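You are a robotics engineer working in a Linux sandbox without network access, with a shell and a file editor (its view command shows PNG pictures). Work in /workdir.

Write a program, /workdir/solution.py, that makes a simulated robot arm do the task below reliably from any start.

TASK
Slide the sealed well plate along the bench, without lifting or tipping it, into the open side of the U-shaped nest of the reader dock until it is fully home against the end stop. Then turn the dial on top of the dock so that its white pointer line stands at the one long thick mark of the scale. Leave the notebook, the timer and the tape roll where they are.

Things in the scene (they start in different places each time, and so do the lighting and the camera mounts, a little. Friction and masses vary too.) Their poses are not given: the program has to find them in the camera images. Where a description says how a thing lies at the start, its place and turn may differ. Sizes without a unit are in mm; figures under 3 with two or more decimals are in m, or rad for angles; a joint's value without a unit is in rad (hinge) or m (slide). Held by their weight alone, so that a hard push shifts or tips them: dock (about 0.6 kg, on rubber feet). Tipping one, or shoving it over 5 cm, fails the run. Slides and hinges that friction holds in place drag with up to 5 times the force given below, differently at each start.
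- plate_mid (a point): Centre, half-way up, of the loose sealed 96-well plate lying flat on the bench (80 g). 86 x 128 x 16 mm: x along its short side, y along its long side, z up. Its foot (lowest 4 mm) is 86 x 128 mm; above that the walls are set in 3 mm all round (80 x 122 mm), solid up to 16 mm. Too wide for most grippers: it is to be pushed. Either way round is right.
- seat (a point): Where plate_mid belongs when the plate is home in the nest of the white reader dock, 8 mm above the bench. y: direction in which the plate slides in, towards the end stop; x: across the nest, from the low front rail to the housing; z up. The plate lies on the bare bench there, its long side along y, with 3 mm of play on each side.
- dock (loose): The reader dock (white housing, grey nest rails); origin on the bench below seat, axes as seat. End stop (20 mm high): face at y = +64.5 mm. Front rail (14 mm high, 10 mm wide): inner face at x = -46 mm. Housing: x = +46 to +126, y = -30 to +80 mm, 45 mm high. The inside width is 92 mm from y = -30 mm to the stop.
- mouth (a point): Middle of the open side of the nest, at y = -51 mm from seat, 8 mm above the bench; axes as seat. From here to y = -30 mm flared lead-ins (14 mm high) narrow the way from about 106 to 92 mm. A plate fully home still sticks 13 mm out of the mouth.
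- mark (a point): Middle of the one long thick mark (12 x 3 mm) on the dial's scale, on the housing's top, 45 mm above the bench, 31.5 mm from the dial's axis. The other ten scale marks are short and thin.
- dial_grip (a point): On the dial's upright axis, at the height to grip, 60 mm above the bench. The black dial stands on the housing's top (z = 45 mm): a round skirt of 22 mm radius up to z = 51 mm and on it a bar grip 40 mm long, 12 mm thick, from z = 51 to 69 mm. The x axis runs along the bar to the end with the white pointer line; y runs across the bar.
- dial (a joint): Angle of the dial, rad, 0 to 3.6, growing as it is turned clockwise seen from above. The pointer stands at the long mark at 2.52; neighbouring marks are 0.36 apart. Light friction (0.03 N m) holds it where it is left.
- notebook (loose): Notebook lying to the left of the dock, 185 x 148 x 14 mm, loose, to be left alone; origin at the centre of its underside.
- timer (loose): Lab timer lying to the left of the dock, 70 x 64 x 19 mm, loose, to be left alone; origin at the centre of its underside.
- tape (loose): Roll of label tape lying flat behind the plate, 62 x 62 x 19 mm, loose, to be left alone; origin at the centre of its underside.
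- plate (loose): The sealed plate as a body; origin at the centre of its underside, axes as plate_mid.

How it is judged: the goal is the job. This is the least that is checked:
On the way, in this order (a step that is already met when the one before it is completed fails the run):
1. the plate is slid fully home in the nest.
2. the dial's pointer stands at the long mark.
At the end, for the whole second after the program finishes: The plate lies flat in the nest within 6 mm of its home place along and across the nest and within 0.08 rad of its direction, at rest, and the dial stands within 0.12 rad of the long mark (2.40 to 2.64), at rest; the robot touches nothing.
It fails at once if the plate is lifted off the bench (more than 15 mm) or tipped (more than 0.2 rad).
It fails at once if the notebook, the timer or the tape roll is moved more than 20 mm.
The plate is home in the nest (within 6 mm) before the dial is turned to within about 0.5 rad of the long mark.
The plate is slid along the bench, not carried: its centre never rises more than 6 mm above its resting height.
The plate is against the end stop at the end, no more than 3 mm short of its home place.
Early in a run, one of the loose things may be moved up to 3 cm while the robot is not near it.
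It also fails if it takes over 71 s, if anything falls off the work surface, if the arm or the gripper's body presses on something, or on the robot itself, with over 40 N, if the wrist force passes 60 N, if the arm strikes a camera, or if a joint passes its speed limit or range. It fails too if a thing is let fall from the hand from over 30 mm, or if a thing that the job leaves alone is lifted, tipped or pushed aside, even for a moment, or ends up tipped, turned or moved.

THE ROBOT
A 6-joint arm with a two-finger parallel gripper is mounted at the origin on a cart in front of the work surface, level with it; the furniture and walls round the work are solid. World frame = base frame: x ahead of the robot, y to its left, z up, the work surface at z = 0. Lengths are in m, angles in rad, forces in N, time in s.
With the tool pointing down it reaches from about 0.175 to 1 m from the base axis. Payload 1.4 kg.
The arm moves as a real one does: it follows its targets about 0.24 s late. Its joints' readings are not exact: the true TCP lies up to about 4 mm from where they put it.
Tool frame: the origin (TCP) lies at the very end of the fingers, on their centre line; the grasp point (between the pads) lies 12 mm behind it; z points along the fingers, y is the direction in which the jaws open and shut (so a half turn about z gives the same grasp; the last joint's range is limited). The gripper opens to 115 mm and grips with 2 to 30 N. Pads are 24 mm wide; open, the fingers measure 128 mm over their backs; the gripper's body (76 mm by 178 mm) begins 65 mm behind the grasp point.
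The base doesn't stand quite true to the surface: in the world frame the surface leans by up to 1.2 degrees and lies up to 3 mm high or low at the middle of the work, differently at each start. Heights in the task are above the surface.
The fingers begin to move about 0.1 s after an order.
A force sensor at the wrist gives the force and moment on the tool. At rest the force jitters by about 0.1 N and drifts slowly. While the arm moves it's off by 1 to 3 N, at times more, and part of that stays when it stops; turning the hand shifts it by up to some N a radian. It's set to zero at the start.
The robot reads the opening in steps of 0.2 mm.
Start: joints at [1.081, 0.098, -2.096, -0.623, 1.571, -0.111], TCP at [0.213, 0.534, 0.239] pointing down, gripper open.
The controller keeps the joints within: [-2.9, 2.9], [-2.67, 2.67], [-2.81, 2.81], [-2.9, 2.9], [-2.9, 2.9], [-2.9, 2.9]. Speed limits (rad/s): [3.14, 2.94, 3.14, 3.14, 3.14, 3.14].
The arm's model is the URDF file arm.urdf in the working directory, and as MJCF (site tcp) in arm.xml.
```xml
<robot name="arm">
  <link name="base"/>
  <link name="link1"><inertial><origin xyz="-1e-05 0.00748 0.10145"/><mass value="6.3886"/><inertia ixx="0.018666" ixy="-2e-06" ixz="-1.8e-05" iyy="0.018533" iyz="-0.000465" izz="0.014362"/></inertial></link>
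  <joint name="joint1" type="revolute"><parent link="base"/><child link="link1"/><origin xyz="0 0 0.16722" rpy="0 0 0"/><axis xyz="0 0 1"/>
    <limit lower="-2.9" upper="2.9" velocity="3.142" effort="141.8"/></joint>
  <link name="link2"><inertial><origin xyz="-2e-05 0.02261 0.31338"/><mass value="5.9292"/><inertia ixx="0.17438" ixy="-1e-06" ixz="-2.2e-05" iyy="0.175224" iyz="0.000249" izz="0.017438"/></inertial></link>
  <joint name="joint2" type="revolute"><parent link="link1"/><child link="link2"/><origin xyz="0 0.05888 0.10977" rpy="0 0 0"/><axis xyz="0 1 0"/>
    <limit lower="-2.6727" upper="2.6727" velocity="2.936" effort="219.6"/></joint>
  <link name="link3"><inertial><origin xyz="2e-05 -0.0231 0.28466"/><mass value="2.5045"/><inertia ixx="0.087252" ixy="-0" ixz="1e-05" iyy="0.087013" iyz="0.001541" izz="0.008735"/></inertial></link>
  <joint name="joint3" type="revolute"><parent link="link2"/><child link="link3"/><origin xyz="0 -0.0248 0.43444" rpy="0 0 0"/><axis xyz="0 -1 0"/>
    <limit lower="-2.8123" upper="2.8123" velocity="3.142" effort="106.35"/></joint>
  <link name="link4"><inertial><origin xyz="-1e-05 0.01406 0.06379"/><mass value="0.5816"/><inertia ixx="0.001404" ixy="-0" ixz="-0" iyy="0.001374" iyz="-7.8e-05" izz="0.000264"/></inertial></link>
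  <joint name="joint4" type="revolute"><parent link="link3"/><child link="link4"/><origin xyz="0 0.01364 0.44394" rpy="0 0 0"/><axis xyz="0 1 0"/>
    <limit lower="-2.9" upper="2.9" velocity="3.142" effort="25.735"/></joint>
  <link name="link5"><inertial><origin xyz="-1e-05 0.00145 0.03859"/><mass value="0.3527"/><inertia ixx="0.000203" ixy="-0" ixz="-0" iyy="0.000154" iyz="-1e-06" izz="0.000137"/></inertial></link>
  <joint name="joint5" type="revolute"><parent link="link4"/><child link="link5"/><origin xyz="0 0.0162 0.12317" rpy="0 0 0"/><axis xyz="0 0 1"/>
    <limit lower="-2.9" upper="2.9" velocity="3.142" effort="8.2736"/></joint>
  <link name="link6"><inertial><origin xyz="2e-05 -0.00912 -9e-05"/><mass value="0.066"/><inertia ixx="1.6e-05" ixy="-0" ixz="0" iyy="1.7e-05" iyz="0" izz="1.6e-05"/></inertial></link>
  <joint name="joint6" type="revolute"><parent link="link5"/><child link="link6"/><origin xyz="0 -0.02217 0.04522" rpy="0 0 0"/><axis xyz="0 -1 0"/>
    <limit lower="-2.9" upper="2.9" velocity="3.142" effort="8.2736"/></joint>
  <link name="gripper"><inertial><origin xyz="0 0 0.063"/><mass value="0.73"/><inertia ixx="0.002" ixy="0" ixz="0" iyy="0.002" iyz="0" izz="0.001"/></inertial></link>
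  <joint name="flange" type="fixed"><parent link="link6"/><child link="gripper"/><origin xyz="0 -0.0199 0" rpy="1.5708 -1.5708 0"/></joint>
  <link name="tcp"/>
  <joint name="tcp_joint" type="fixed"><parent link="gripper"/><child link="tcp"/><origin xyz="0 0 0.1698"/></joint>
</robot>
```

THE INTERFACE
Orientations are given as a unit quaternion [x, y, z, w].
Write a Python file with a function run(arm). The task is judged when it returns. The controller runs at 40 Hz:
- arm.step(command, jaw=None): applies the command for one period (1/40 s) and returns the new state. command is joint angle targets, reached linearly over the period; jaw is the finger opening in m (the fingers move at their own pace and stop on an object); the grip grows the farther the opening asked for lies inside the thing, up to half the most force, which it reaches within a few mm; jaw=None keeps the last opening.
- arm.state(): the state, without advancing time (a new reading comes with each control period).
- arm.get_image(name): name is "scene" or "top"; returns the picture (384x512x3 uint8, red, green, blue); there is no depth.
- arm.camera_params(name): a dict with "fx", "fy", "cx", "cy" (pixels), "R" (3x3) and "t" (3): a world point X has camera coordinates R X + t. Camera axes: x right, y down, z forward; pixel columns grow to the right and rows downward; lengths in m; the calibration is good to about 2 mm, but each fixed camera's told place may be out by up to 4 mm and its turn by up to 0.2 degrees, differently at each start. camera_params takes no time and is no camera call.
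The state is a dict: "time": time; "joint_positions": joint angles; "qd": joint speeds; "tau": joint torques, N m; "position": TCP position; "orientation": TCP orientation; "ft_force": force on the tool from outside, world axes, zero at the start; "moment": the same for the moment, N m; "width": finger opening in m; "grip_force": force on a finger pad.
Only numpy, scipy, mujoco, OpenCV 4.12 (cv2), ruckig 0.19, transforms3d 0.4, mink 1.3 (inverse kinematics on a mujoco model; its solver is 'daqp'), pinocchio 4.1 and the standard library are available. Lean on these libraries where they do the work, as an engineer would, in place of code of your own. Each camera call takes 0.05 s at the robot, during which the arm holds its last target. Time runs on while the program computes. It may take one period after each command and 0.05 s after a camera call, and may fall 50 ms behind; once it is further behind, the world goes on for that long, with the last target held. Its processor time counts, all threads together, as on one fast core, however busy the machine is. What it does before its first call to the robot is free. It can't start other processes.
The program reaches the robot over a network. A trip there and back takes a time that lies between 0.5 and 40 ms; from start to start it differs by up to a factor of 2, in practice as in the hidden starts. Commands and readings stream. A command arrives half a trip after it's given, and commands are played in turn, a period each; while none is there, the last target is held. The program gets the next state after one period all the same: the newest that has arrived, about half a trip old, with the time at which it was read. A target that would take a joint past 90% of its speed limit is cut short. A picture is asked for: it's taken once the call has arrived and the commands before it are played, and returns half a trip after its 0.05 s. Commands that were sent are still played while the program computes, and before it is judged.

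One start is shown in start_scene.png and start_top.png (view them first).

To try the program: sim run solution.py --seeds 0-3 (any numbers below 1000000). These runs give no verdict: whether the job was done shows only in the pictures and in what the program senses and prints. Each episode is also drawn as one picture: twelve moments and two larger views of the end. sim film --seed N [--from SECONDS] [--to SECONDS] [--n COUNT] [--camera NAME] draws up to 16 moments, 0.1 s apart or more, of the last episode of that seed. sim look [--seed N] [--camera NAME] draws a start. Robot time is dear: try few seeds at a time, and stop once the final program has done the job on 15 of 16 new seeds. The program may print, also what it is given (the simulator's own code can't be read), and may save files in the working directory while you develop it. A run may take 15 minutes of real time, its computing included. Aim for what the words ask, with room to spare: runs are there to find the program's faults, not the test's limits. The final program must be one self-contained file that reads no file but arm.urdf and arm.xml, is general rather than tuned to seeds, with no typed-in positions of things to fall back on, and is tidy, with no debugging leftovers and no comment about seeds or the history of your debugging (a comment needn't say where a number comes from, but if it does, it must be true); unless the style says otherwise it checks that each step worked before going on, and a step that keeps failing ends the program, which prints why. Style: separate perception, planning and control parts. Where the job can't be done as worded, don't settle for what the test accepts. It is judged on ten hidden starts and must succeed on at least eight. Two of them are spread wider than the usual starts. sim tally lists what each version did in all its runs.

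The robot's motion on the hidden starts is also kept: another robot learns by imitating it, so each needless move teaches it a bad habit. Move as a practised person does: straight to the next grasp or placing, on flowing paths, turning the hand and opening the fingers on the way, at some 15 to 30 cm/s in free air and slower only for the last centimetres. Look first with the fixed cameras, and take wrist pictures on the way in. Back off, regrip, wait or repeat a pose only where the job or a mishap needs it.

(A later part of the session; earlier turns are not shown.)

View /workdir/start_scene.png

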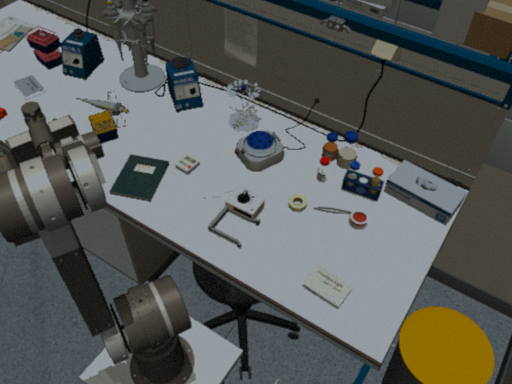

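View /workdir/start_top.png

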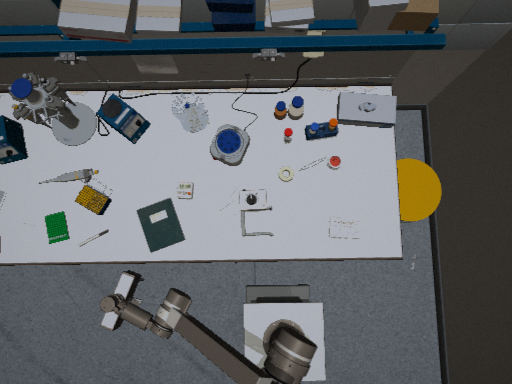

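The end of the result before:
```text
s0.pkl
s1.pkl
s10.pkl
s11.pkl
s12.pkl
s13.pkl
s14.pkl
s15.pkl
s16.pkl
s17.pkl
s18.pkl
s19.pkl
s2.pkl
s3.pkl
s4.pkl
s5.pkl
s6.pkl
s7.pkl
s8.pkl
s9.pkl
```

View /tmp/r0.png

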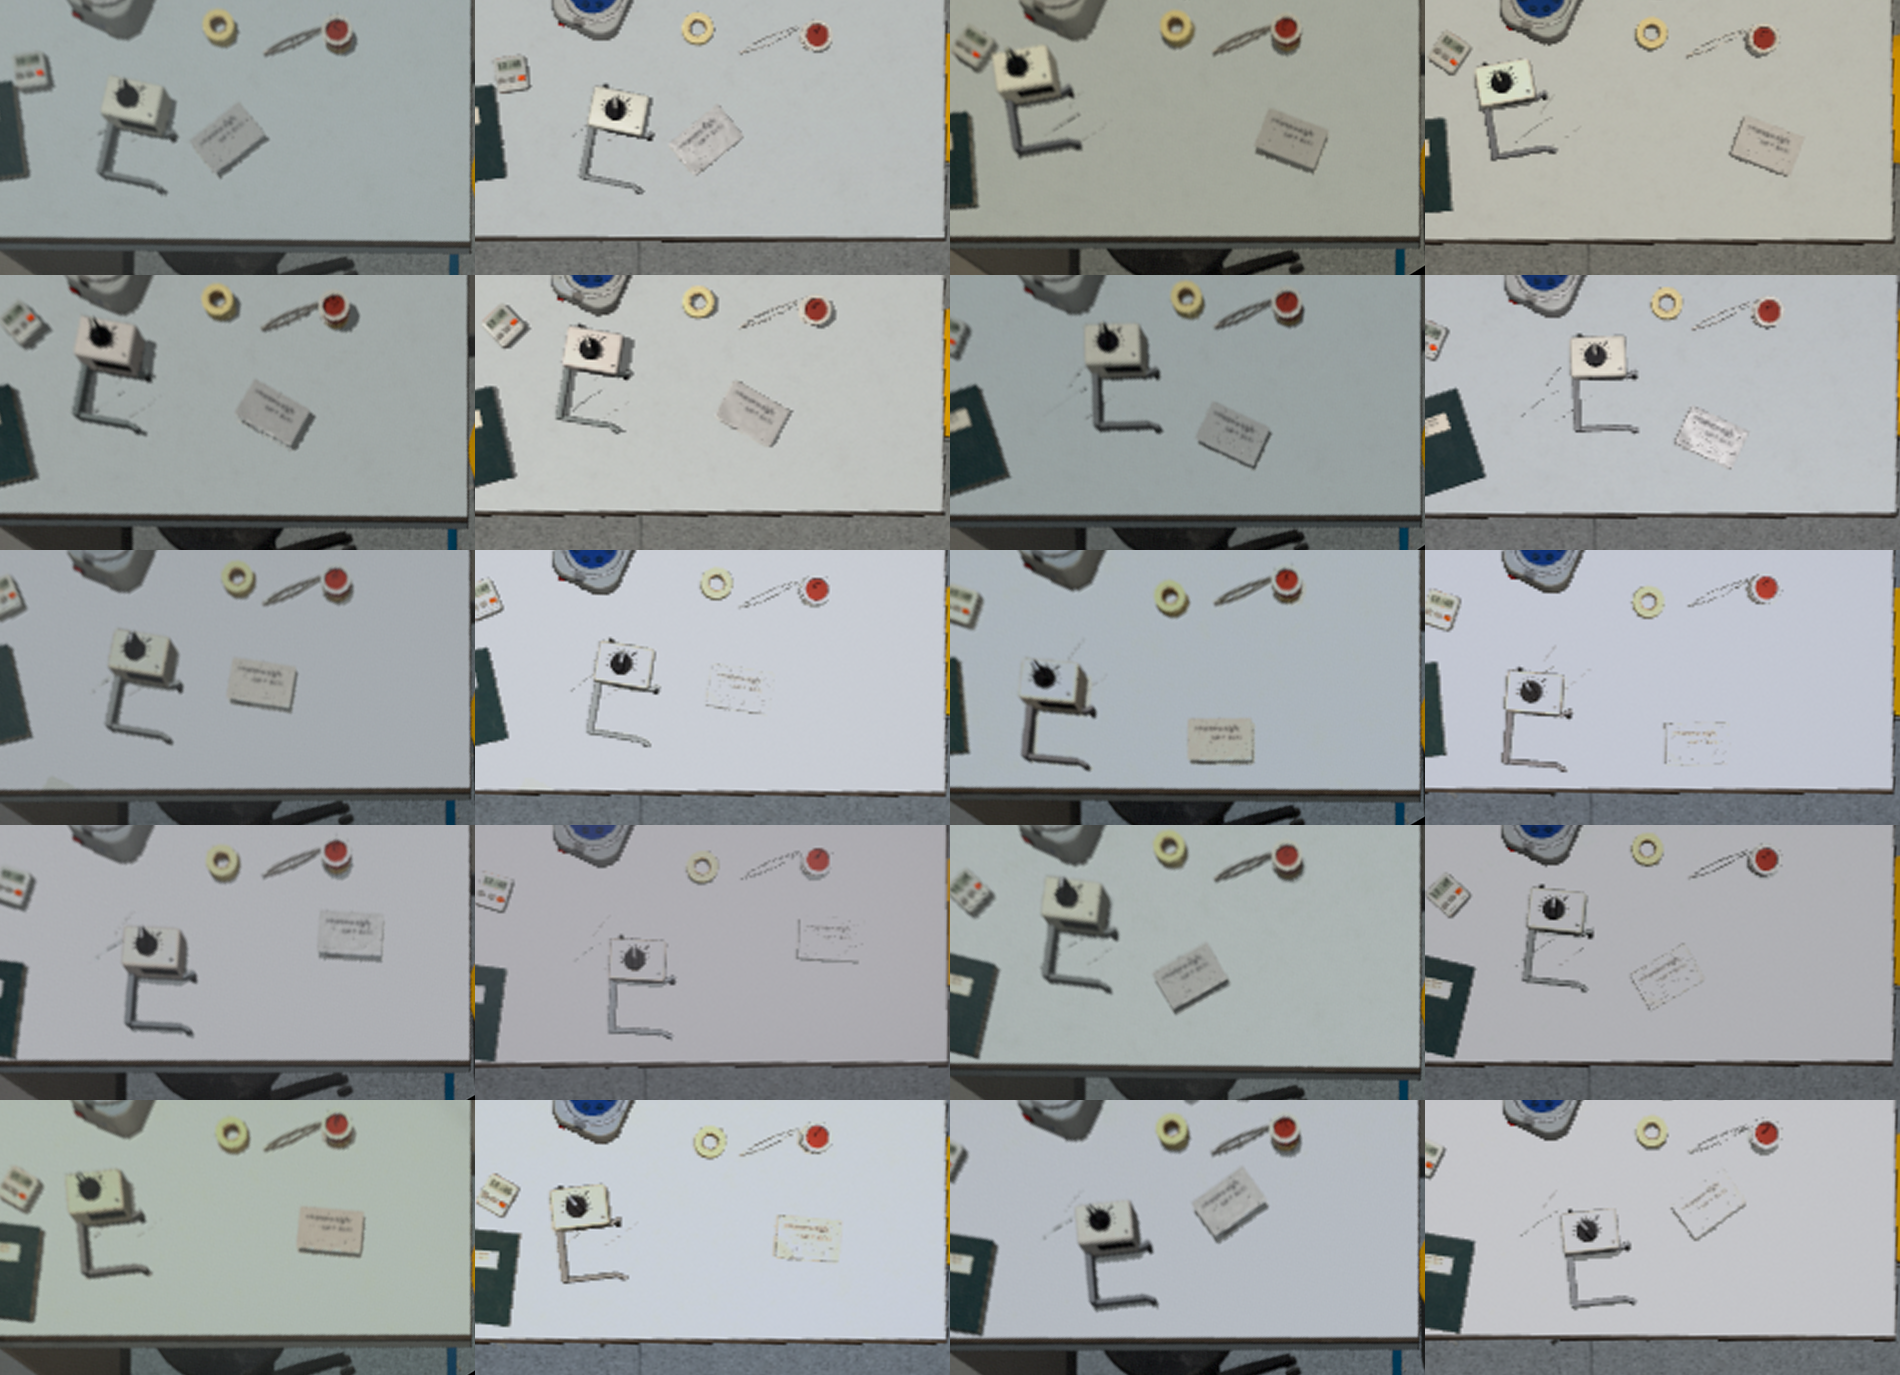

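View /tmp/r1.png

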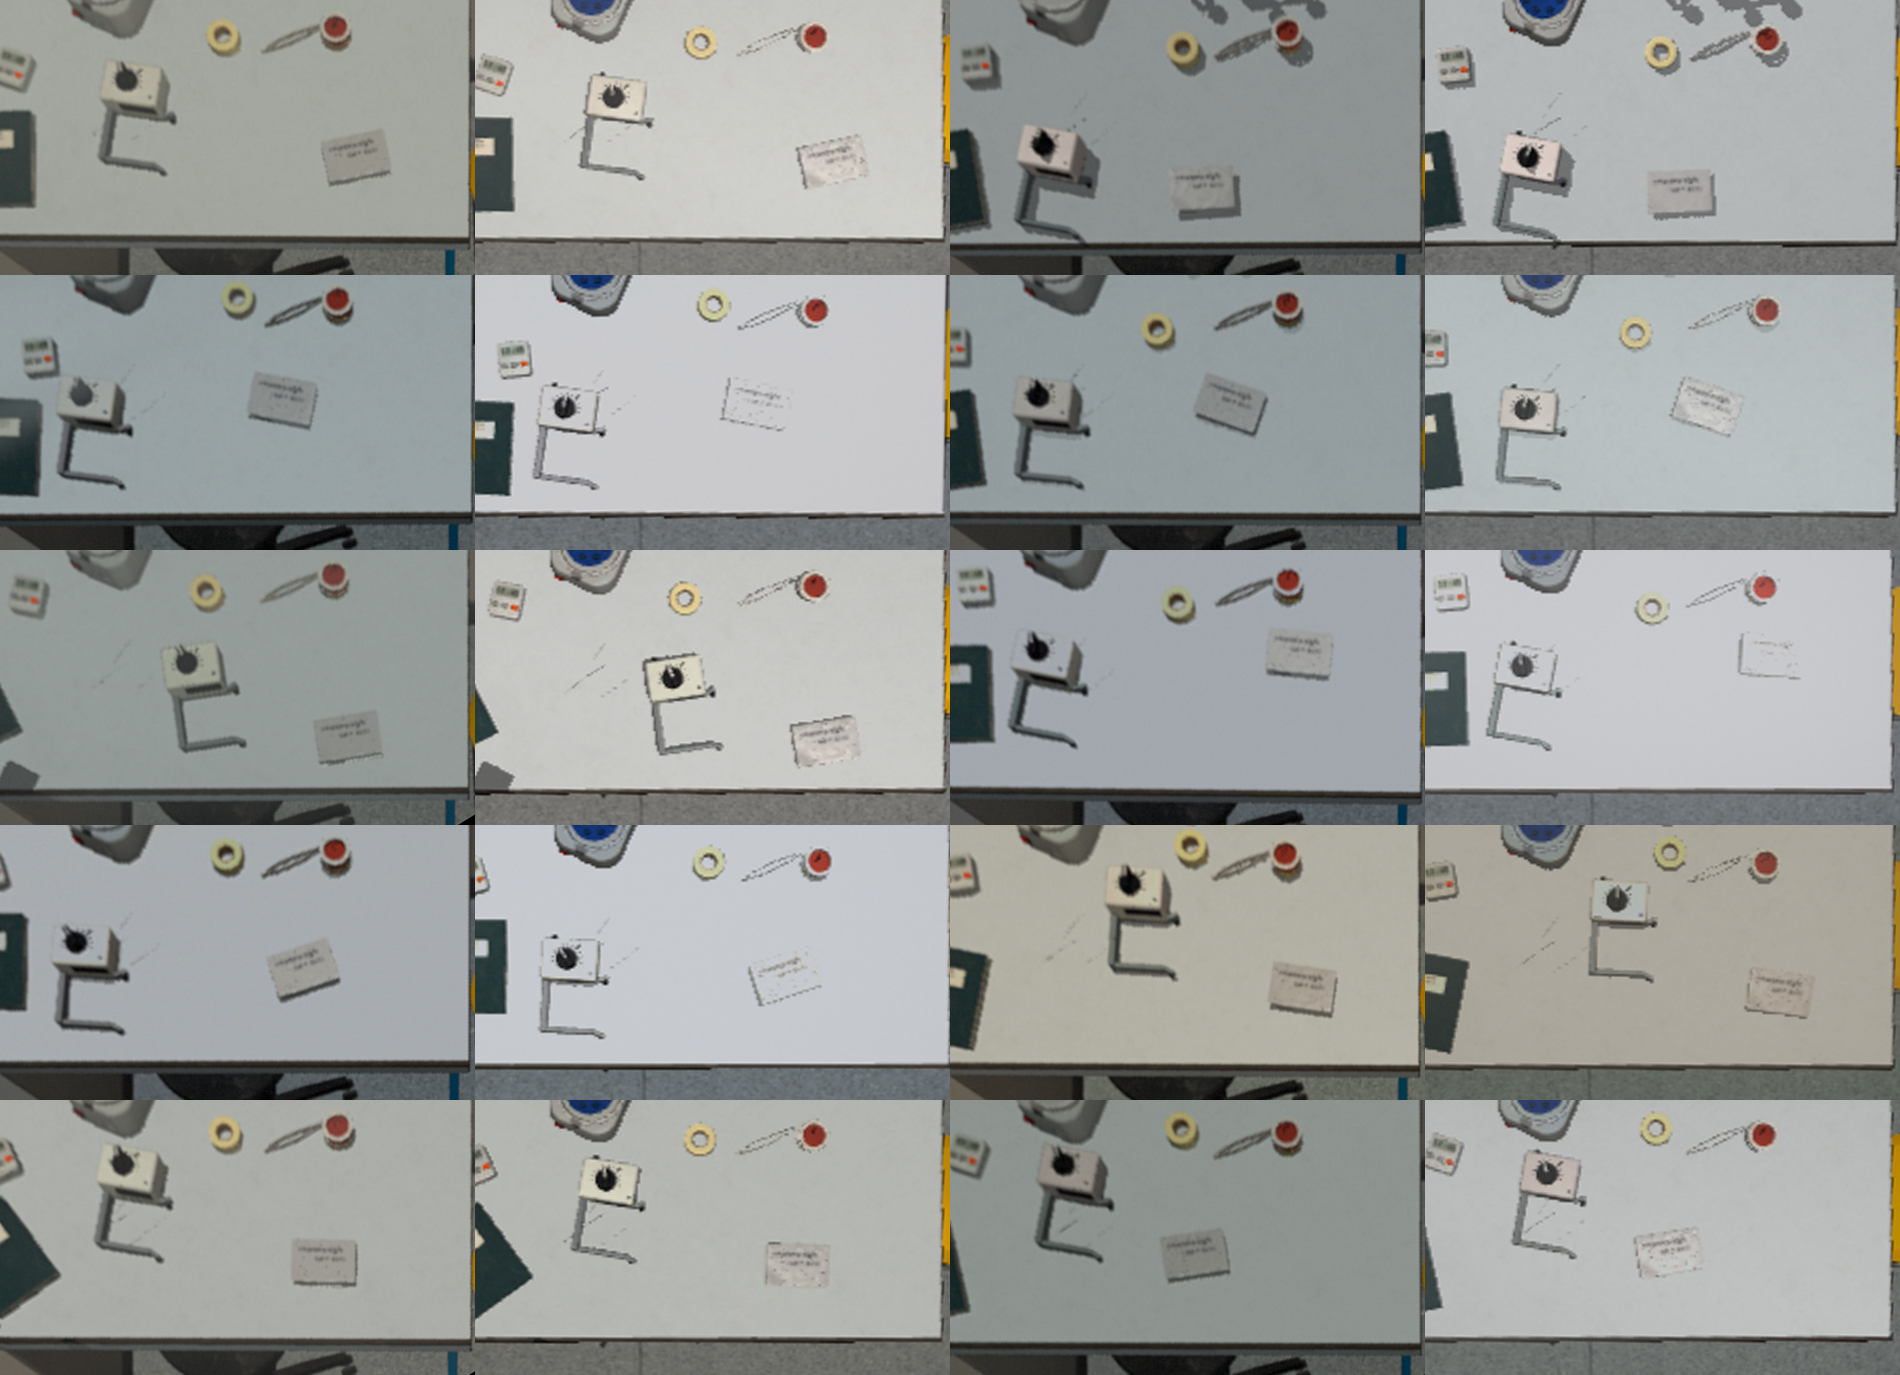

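```bash
cd /workdir; cat > z.py <<'E'
import numpy as np,cv2,pickle
def pr(p,X):
    P=p['R']@X+p['t'];return np.array([P[0]/P[2]*p['fx']+p['cx'],P[1]/P[2]*p['fy']+p['cy']])
A={0:((.53,.18),(.52,-.01)),6:((.44,.17),(.58,-.25)),11:((.42,.26),(.42,-.06)),15:((.51,.26),(.59,-.25)),7:((.56,.2),(.49,-.03))}
rows=[]
for s,(a,b) in A.items():
    d=pickle.load(open(f'data/s{s}.pkl','rb'));r=[]
    for n in('scene','top'):
        im=np.mean(d[n],0); print(s,n,np.std(np.array(d[n],float),0,ddof=1)[200:230,280:320].mean(), -d[n+'_p']['R'].T@d[n+'_p']['t'])
        for c in (a,b):
            u,v=pr(d[n+'_p'],np.array([*c,0.01])).astype(int)
            r.append(cv2.resize(im[v-30:v+28,u-32:u+32],None,fx=7,fy=7,interpolation=cv2.INTER_NEAREST))
    rows.append(np.hstack(r))
cv2.imwrite('/tmp/z.png',(np.vstack(rows)[...,::-1]*1.15).clip(0,255).astype('u1'))
E
python z.py
```

View /tmp/z.png

```text
0 scene 1.4019593877674863 [-0.33390673 -0.5063788   1.29997119]
0 top 1.033283554401627 [0.36703045 0.08722465 1.72333988]
6 scene 1.4251201327574452 [-0.29805557 -0.47033203  1.34229253]
6 top 1.004681333163645 [0.37781549 0.06870795 1.74941162]
11 scene 1.469683932685252 [-0.35696904 -0.45999649  1.31961088]
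11 top 1.0156884977205491 [0.33293666 0.10380147 1.71005687]
15 scene 1.427977161572865 [-0.35691766 -0.49892424  1.28794747]
15 top 0.9888414376579607 [0.34052481 0.05244581 1.70960825]
7 scene 1.4250435803905328 [-0.35987328 -0.50786085  1.2848602 ]
7 top 1.022382447998531 [0.35444935 0.07711791 1.7131861 ]
```

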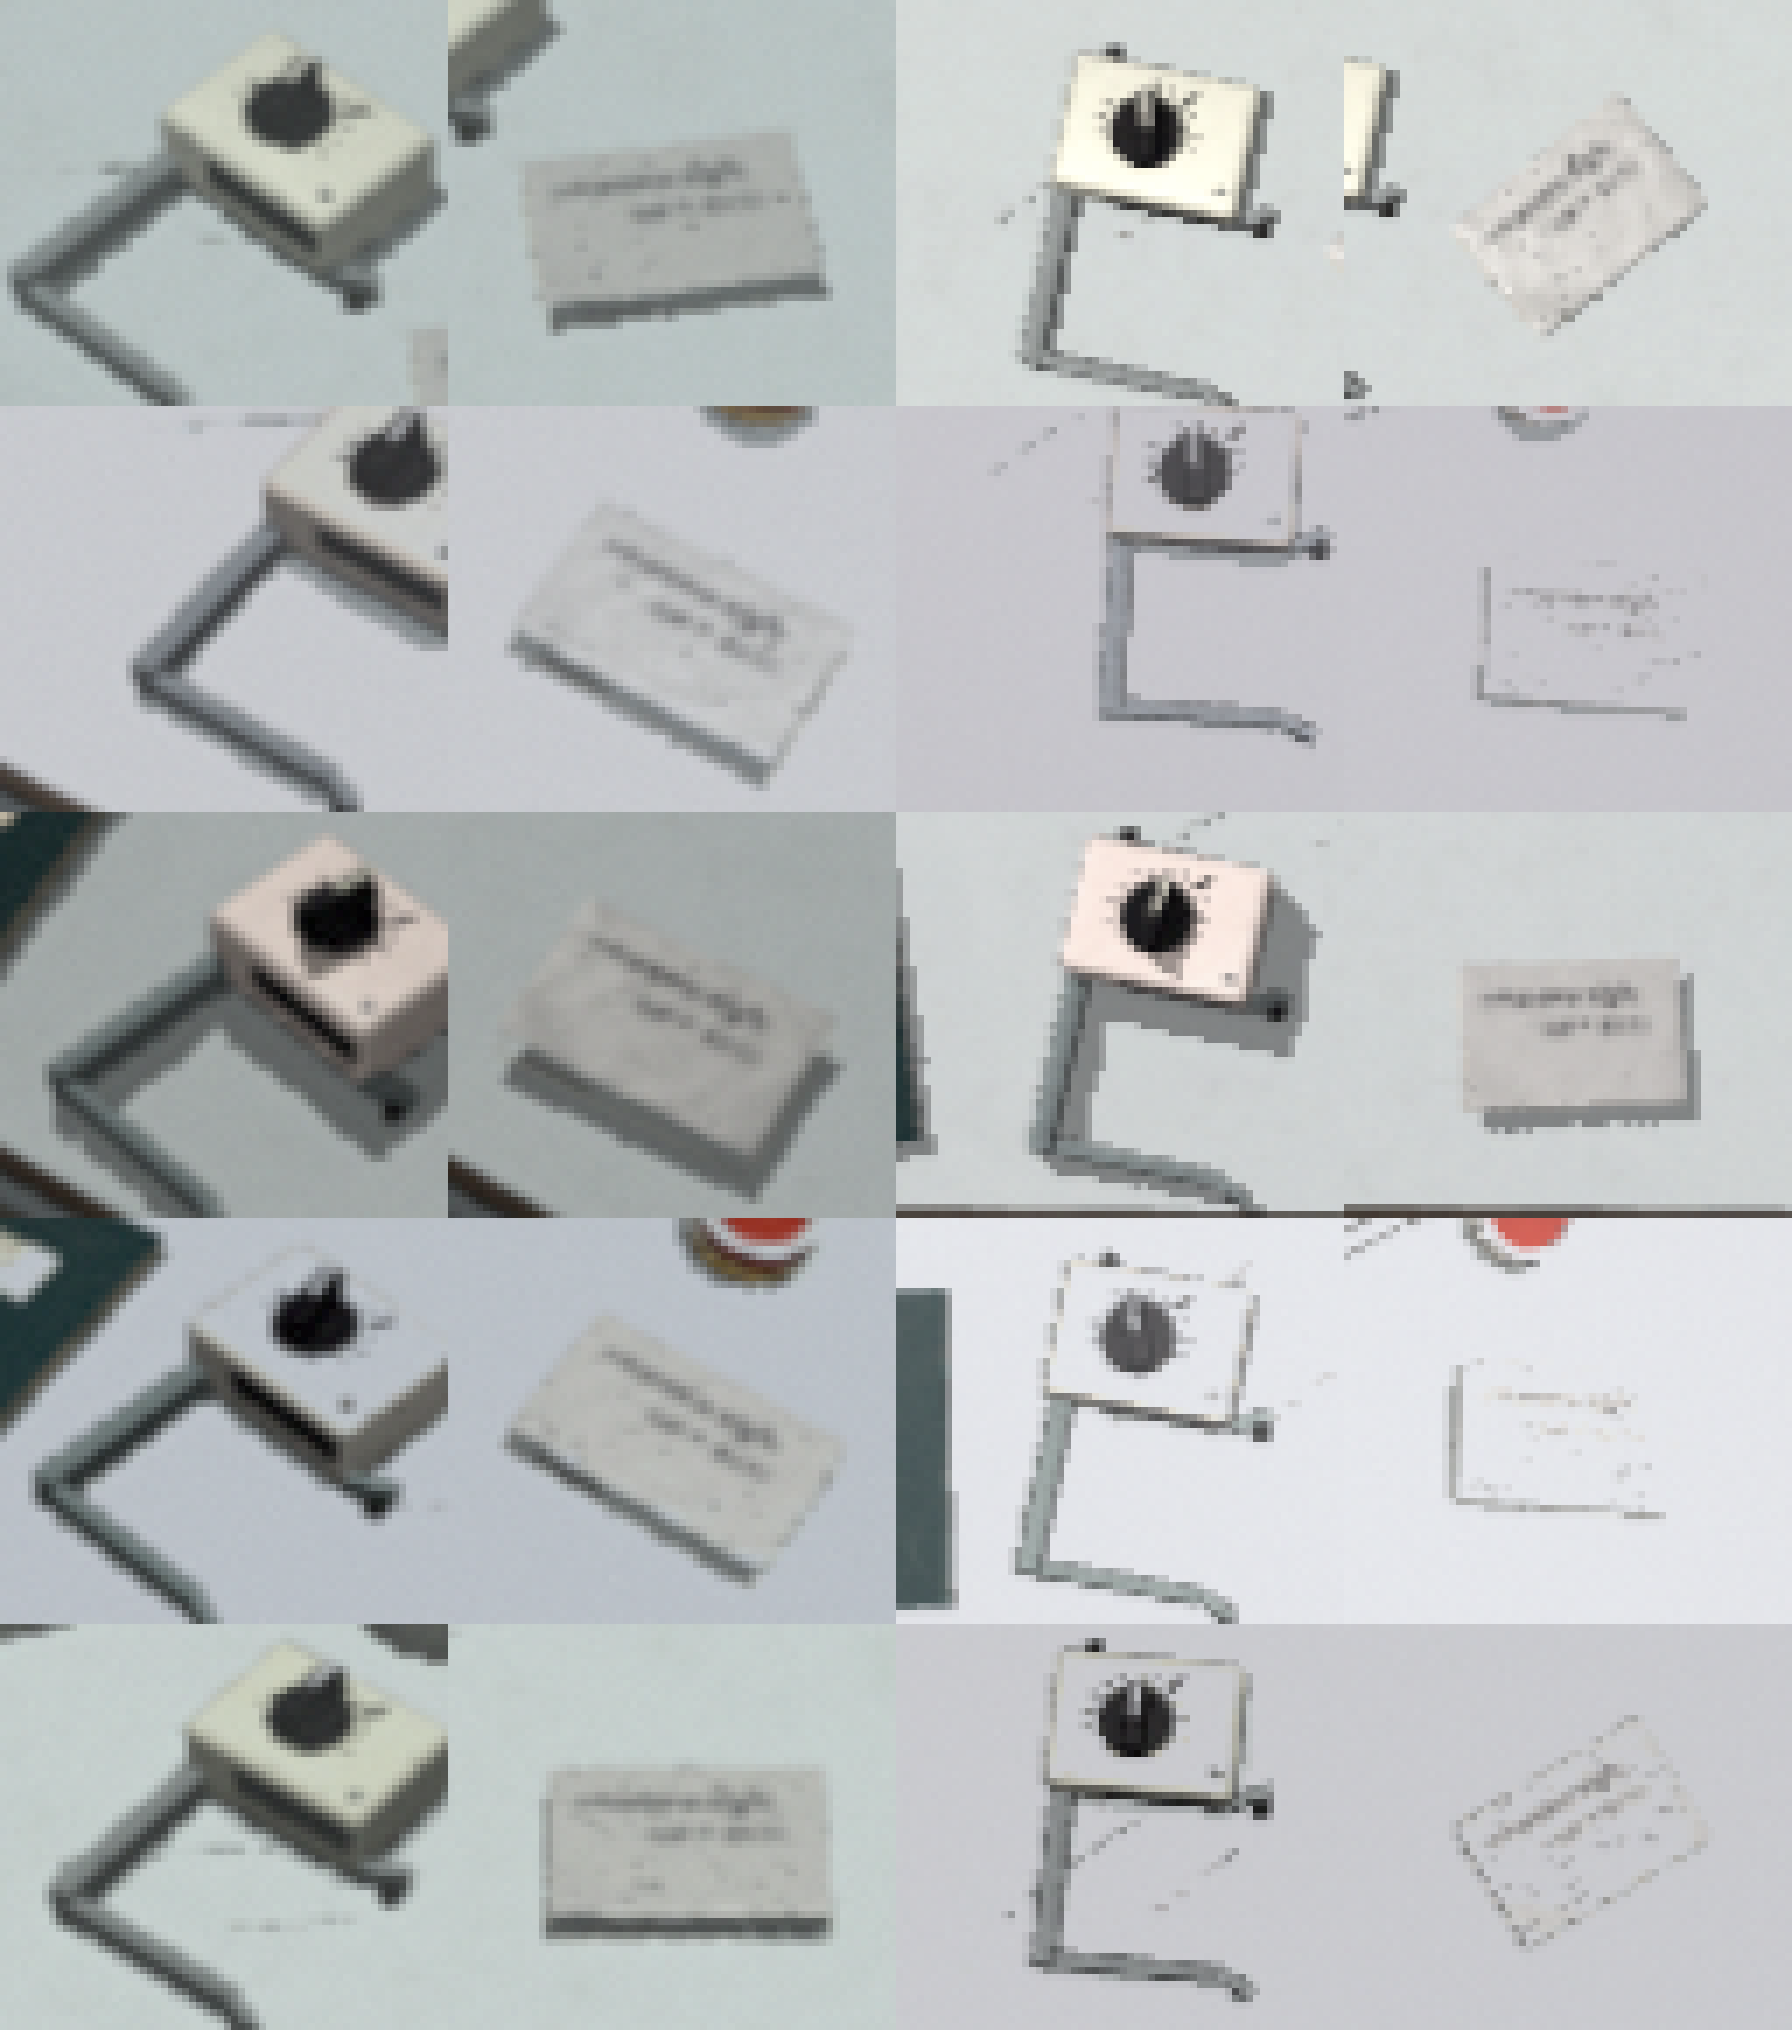

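```bash
cd /workdir; cat > per.py <<'E'
import numpy as np, cv2
cv2.setNumThreads(1)
MM=1e-3
def rot(a):
    c,s=np.cos(a),np.sin(a); return np.array([[c,-s],[s,c]])
def place(pose,pts): return np.asarray(pts)@rot(pose[2]).T+pose[:2]
def box(x0,x1,y0,y1): return np.array([[x0,y0],[x1,y0],[x1,y1],[x0,y1]])*MM
def disc(r,n=14):
    a=np.arange(n)*2*np.pi/n; return np.c_[np.cos(a),np.sin(a)]*r*MM*1.01
class Camera:
    def __init__(s,p,blur):
        s.R,s.t=np.array(p['R']),np.array(p['t']); s.f=np.array([p['fx'],p['fy']]); s.c=np.array([p['cx'],p['cy']]); s.blur=blur
        s.centre=-s.R.T@s.t
    def project(s,X):
        P=X@s.R.T+s.t; return P[...,:2]/P[...,2:]*s.f+s.c
    def rectify(s,img,X):
        uv=s.project(X).astype('f'); return cv2.remap(img,uv[...,0],uv[...,1],cv2.INTER_LINEAR,borderMode=cv2.BORDER_REPLICATE)
G=dict(dx=86.,dy=30.,stop=76.5,rail=-56.,hx0=46.,hx1=126.,hy0=-30.,hy1=80.,mark=-0.72,lx=53.,ly=-51.,lw=10.,sy0=-15.,sy1=55.,sz0=18.,sz1=32.,sx=-56.)
def grid(x0,x1,y0,y1,res,z):
    X,Y=np.meshgrid(np.arange(x0,x1,res),np.arange(y0,y1,res),indexing='ij'); return np.stack([X,Y,X*0+z],-1)
def find_dock(cam,img):
    res=.004; P=grid(.2,.85,-.5,.6,res,.03); g=cam.rectify(img.mean(2),P)
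    n=36; best=(-1,)
    for yaw in np.arange(-np.pi,np.pi,.08):
        T=np.zeros((2*n+1,)*2,'f');M=T.copy()
        def fill(I,poly,v): cv2.fillConvexPoly(I,np.round(((poly-[.035,.015])@rot(yaw).T/res+n)[:,::-1]*16).astype('i'),v,shift=4)
        fill(M,box(-68,130,-55,88),1)
        for poly,v in((box(-55,-47,-50,75),.5),(box(-55,46,66,75),.5),(box(43,46,-50,65),.4),(disc(20)+[.086,.03],1)): fill(T,poly,-v)
        T=cv2.GaussianBlur(T,(0,0),1.)
        T=(T-T[M>0].mean())*M; T/=np.linalg.norm(T)
        f=lambda a,k:cv2.filter2D(a,-1,k)
        m=f(g,M); var=f(g*g,M)-m*m/M.sum()
        S=f(g,T)/np.sqrt(np.maximum(var,0)+M.sum()*25)
        i=np.unravel_index(S.argmax(),S.shape)
        if S[i]>best[0]: best=(S[i],np.r_[P[i][:2]-rot(yaw)@[.035,.015],yaw])
    return best
def lift(xy,z,plane): return np.c_[xy,xy@plane[:2]+plane[2]+z]
def prism(cam,plane,xy,z0,z1,name,sides=True):
    lo,hi=lift(xy,z0,plane),lift(xy,z1,plane); L=[(np.vstack([lo,hi]),name+'/side')]
    if sides:
        for i in range(len(xy)):
            j=(i+1)%len(xy); e=xy[j]-xy[i]; 
            if (i%2==0) and np.dot([e[1],-e[0]],cam.centre[:2]-xy[i])>0: L.append((np.array([lo[i],lo[j],hi[j],hi[i]]),name+'/end'))
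    return L+[(hi,name+'/top')]
def shadow(plane,xy,z,s): return (lift(np.vstack([xy,xy+s*z]),0,plane),'shadow')
def dock_layers(cam,plane,pose,dial,sun):
    g=G
    H=place(pose,box(g['hx0'],g['hx1'],g['hy0'],g['hy1']))
    lead=np.array([[g['lx'],g['ly']],[g['lx']+g['lw'],g['ly']+3],[56,-28],[46,-30]])*MM
    rails=[(place(pose,lead),.014,'lead'),(place(pose,box(g['sx'],46,64.5,g['stop'])),.02,'stop'),(place(pose,box(g['rail'],-46,-30,64.5)),.014,'rail'),(place(pose,(lead*[-1,1])[[1,0,3,2]]),.014,'rail')]
    S=[shadow(plane,H,.045,sun)]+[shadow(plane,r,z,sun) for r,z,_ in rails]
    L=prism(cam,plane,H,0,.045,'housing')
    a=place(pose,np.array([[46,g['sy0']],[46,g['sy1']]])*MM)
    if np.dot(rot(pose[2])[:,0],cam.centre[:2]-a[0])<0: L.append((np.vstack([lift(a,g['sz0']*MM,plane),lift(a,g['sz1']*MM,plane)]),'slot'))
    c=place(pose,np.array([g['dx'],g['dy']])*MM); D=np.r_[c,pose[2]+dial]
    L.append((lift(place(np.r_[c,pose[2]+g['mark']],box(25.5,37.5,-1.5,1.5)),.045,plane),'mark'))
    L+=prism(cam,plane,place(D,disc(22)),.045,.051,'skirt',False)
    L+=prism(cam,plane,place(D,box(-20,20,-6,6)),.051,.069,'bar',False)
    L.append((lift(place(D,box(2,20,-1.5,1.5)),.069,plane),'pointer'))
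    for r,z,n in rails: L+=prism(cam,plane,r,0,z,n)
    return S+L
def plate_layers(cam,plane,pose,sun):
    F,W=place(pose,box(-43,43,-64,64)),place(pose,box(-40,40,-61,61))
    return [shadow(plane,F,.004,sun),shadow(plane,W,.016,sun)]+prism(cam,plane,F,0,.004,'foot',False)+prism(cam,plane,W,.004,.016,'plate')
def cover(cam,pts,win):
    u0,v0,u1,v1=win
    p=cv2.convexHull(cam.project(pts).astype('f'))[:,0]
    a0,b0=np.maximum(p.min(0)-2,(u0,v0)).astype(int); a1,b1=np.minimum(p.max(0)+4,(u1,v1)).astype(int)
    if a1<=a0 or b1<=b0 or len(p)<3: return None,None
    e=np.concatenate([p[1:],p[:1]])-p; e/=np.hypot(e[:,0],e[:,1])[:,None]+1e-9
    du=(np.arange(a0,a1,dtype='f')-p[:,:1])*e[:,1:]; dv=(np.arange(b0,b1,dtype='f')-p[:,1:])*e[:,:1]
    d=(dv[:,:,None]-du[:,None,:]).min(0)
    return (slice(b0-v0,b1-v0),slice(a0-u0,a1-u0)),.5+.5*np.tanh(d*(.85/cam.blur))
def weights(cam,layers,win,names):
    W=np.zeros((win[3]-win[1],win[2]-win[0],len(names)),'f'); W[...,0]=1
    for pts,n in layers:
        if n not in names: continue
        sl,c=cover(cam,pts,win)
        if sl is None: continue
        W[sl]*=(1-c)[...,None]; W[sl+(names.index(n),)]+=c
    return W.reshape(-1,len(names))
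def window(cam,layers,pad=5):
    uv=cam.project(np.vstack([p for p,_ in layers])); return (*np.maximum(uv.min(0)-pad,0).astype(int),*np.minimum(uv.max(0)+pad+1,(512,384)).astype(int))
def fit(cam,img,model,x,step,iters=10,scale=8.,debug=None):
    x=np.array(x,float); L=model(x); win=window(cam,L); names=['bench']+sorted({n for _,n in L})
    I=img[win[1]:win[3],win[0]:win[2]].reshape(-1,3)
    m=np.zeros((win[3]-win[1],win[2]-win[0]),'u1')
    for p,_ in L: cv2.fillConvexPoly(m,np.round(cv2.convexHull((cam.project(p)-win[:2]).astype('f'))).astype('i'),1)
    m=cv2.dilate(m,np.ones((9,9))).ravel().astype('f'); w=m.copy()
    for it in range(iters+1):
        W=weights(cam,model(x),win,names)
        for _ in range(2):
            A=W*w[:,None]; N=A.T@W+1e-3*np.eye(len(names)); C=np.linalg.solve(N,A.T@I+1e-3*I.mean(0)); r=I-W@C
            r2=(r*r).mean(1); w=m/np.sqrt(1+r2/scale**2)
        cost=(m*(np.sqrt(1+r2/scale**2)-1)).sum()/m.sum()
        if it==iters: break
        J=np.stack([(weights(cam,model(x+d),win,names)-W)@C for d in np.diag(step)],-1)
        Jf=J.reshape(len(W),-1); Jf=Jf-W@np.linalg.solve(N,A.T@Jf); J=Jf.reshape(-1,len(x)); w3=np.repeat(w,3)
        H=J.T@(J*w3[:,None]); d=np.linalg.solve(H+np.eye(len(x))*1.,J.T@(r.ravel()*w3))
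        x+=np.clip(d*1.3,-15,15)*step
    if debug is not None: debug.append((I.reshape(win[3]-win[1],-1,3),(W@C).reshape(win[3]-win[1],-1,3)))
    return x,cost
E
cat > t1.py <<'E'
from per import *
import pickle,time
out={};ims=[]
for s in range(20):
    d=pickle.load(open(f'data/s{s}.pkl','rb'))
    cams={'scene':Camera(d['scene_p'],.7),'top':Camera(d['top_p'],.55)}
    im={n:np.mean(d[n][:1],0).astype('f') for n in cams}; im['top']=cv2.GaussianBlur(im['top'],(0,0),.5)
    t=time.time();sc,p=find_dock(cams['top'],im['top']);t1=time.time()-t
    pl=np.zeros(3);dbg=[];o={}
    for n in('top','scene'):
        c=cams[n]; m=lambda x:dock_layers(c,pl,x[:3],x[3],x[4:6])
        R=[fit(c,im[n],m,np.r_[p,.2,sun],[2e-4,2e-4,.002,.02,.01,.01],iters=6) for sun in([.2,.2],[-.2,.2],[.2,-.2],[-.2,-.2])]
        x,cost=fit(c,im[n],m,min(R,key=lambda r:r[1])[0],[2e-4,2e-4,.002,.02,.01,.01],debug=dbg);o[n]=x
        print(s,n,round(sc,2),p.round(3),x.round(4),round(cost,3),round(t1,2),round(time.time()-t,2))
    out[s]=o
    ims.append(np.hstack([cv2.resize(a,(235,235),interpolation=cv2.INTER_NEAREST) for k in dbg for a in k]))
pickle.dump(out,open('dock.pkl','wb'))
cv2.imwrite('/tmp/z.png',np.vstack([np.hstack(ims[i:i+2]) for i in range(0,14,2)])[...,::-1].clip(0,255).astype('u1'))
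E
export OMP_NUM_THREADS=1; python t1.py
```

View /tmp/z.png

```text
0 top 0.81 [ 0.658 -0.169 -1.062] [ 0.6529 -0.1621 -1.0791  0.2796 -0.3413 -0.1749] 0.181 2.93 3.81
0 scene 0.81 [ 0.658 -0.169 -1.062] [ 0.6493 -0.1611 -1.2151 -0.1195 -0.0263 -0.0082] 0.705 2.93 4.71
1 top 0.79 [0.547 0.248 0.138] [ 0.5494  0.248   0.1646  0.2377 -0.1571  0.1409] 0.424 3.03 3.87
1 scene 0.79 [0.547 0.248 0.138] [ 0.5525  0.244   0.1607  0.3172  0.0134 -0.0726] 0.801 3.03 4.8
2 top 0.76 [ 0.658 -0.165 -1.062] [ 0.6542 -0.1606 -1.0819  0.1257 -0.3986 -0.2111] 0.316 2.89 3.77
2 scene 0.76 [ 0.658 -0.165 -1.062] [ 0.6485 -0.1559 -1.2094 -0.0946  0.0778 -0.0185] 1.038 2.89 4.66
3 top 0.83 [0.546 0.075 0.058] [ 0.5452  0.0767  0.0267  0.2112  0.2167 -0.019 ] 0.336 2.88 3.64
3 scene 0.83 [0.546 0.075 0.058] [0.5445 0.0799 0.0252 0.1456 0.8012 0.5212] 0.503 2.88 4.62
4 top 0.85 [ 0.479  0.144 -0.182] [ 0.4778  0.1425 -0.1795  0.1326 -0.0723 -0.0226] 0.362 2.88 3.68
4 scene 0.85 [ 0.479  0.144 -0.182] [ 0.4796  0.1454 -0.1897  0.1372  0.7483  0.5454] 0.388 2.88 4.7
5 top 0.88 [ 0.424  0.213 -0.102] [ 0.4234  0.2124 -0.0994  0.5374  0.1205 -0.0406] 0.326 2.9 3.74
5 scene 0.88 [ 0.424  0.213 -0.102] [ 0.4245  0.215  -0.1139  0.603   0.0824 -0.0476] 0.641 2.9 4.79
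6 top 0.85 [ 0.441  0.102 -0.022] [ 0.4397  0.1049 -0.0594  0.1675 -0.1747  0.0105] 0.221 2.87 3.66
6 scene 0.85 [ 0.441  0.102 -0.022] [ 0.4436  0.1115 -0.0723  0.1847 -0.1809  0.1224] 0.509 2.87 4.71
7 top 0.84 [ 0.536  0.169 -0.102] [ 0.5353  0.171  -0.1221  0.0648  0.2239  0.1114] 0.306 2.88 3.68
7 scene 0.84 [ 0.536  0.169 -0.102] [ 0.5306  0.1723 -0.1396  0.133   0.1409 -0.0789] 0.523 2.88 4.66
8 top 0.83 [0.499 0.204 0.138] [0.4985 0.2047 0.1055 0.5474 0.1892 0.1327] 0.376 2.85 3.65
8 scene 0.83 [0.499 0.204 0.138] [0.505  0.2058 0.1001 0.5257 0.6589 0.6008] 0.429 2.85 4.62
9 top 0.81 [0.451 0.084 0.138] [ 0.4513  0.087   0.1017  0.5571 -0.2664 -0.0143] 0.391 2.89 3.81
9 scene 0.81 [0.451 0.084 0.138] [ 0.4466  0.0915  0.1054 -0.0604 -0.2529  0.0107] 0.771 2.89 4.9
10 top 0.84 [ 0.511  0.156 -0.182] [ 0.5102  0.1551 -0.1537  0.1831  0.1678 -0.051 ] 0.351 2.9 3.7
10 scene 0.84 [ 0.511  0.156 -0.182] [ 0.5146  0.1584 -0.1748  0.3399  0.0451 -0.0611] 0.349 2.9 4.69
11 top 0.8 [0.783 0.531 0.458] [ 0.8205  0.5276  0.7415  0.1271 -1.6461 -0.5021] 1.268 2.97 3.85
11 scene 0.8 [0.783 0.531 0.458] [ 0.7892  0.5258  0.5683  0.1348 -0.8935 -0.7554] 1.562 2.97 4.68
12 top 0.86 [ 0.44   0.249 -0.102] [ 0.44    0.2486 -0.1349  0.2184  0.1468 -0.059 ] 0.341 2.96 3.79
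12 scene 0.86 [ 0.44   0.249 -0.102] [ 0.4389  0.2434 -0.1432  0.4468  0.6986  0.6009] 0.535 2.96 4.8
13 top 0.84 [ 0.44   0.225 -0.102] [ 0.4391  0.2251 -0.1087  0.1584 -0.2531  0.0397] 0.326 2.9 3.71
13 scene 0.84 [ 0.44   0.225 -0.102] [ 0.4384  0.2283 -0.1262  0.1198 -0.2729  0.0233] 0.495 2.9 4.72
14 top 0.83 [0.459 0.016 0.138] [0.4576 0.0149 0.1438 0.2707 0.2097 0.1048] 0.472 2.86 3.74
14 scene 0.83 [0.459 0.016 0.138] [0.4596 0.016  0.1395 0.2303 0.5528 0.4049] 0.305 2.86 4.77
15 top 0.85 [ 0.471  0.24  -0.182] [ 0.4706  0.2385 -0.1966  0.2322  0.1249 -0.0848] 0.256 3.08 3.98
15 scene 0.85 [ 0.471  0.24  -0.182] [ 0.4736  0.2367 -0.2208  0.3231  0.073  -0.0836] 0.609 3.08 5.02
16 top 0.85 [ 0.441  0.238 -0.022] [ 0.44    0.2392 -0.0667  0.5516 -0.1608  0.0178] 0.385 2.95 3.78
16 scene 0.85 [ 0.441  0.238 -0.022] [ 0.4447  0.2476 -0.0818  0.5931  0.0906 -0.1175] 0.645 2.95 4.79
17 top 0.78 [ 0.552  0.045 -0.102] [ 0.5545  0.0429 -0.0665  0.0546 -0.1726 -0.0126] 0.294 2.88 3.65
17 scene 0.78 [ 0.552  0.045 -0.102] [ 0.5576  0.0462 -0.0777  0.1414 -0.1561  0.0157] 0.599 2.88 4.66
18 top 0.84 [ 0.543  0.172 -0.182] [ 0.5421  0.1709 -0.169   0.168   0.224   0.0941] 0.353 2.86 3.69
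18 scene 0.84 [ 0.543  0.172 -0.182] [ 0.5445  0.1663 -0.185   0.3662  0.7478  0.5537] 0.482 2.86 4.69
19 top 0.81 [ 0.555  0.188 -0.182] [ 0.5538  0.1892 -0.182   0.36    0.191  -0.0619] 0.286 2.84 3.66
19 scene 0.81 [ 0.555  0.188 -0.182] [ 0.5436  0.1841 -0.2     0.49    0.0408 -0.0548] 0.748 2.84 4.64
```

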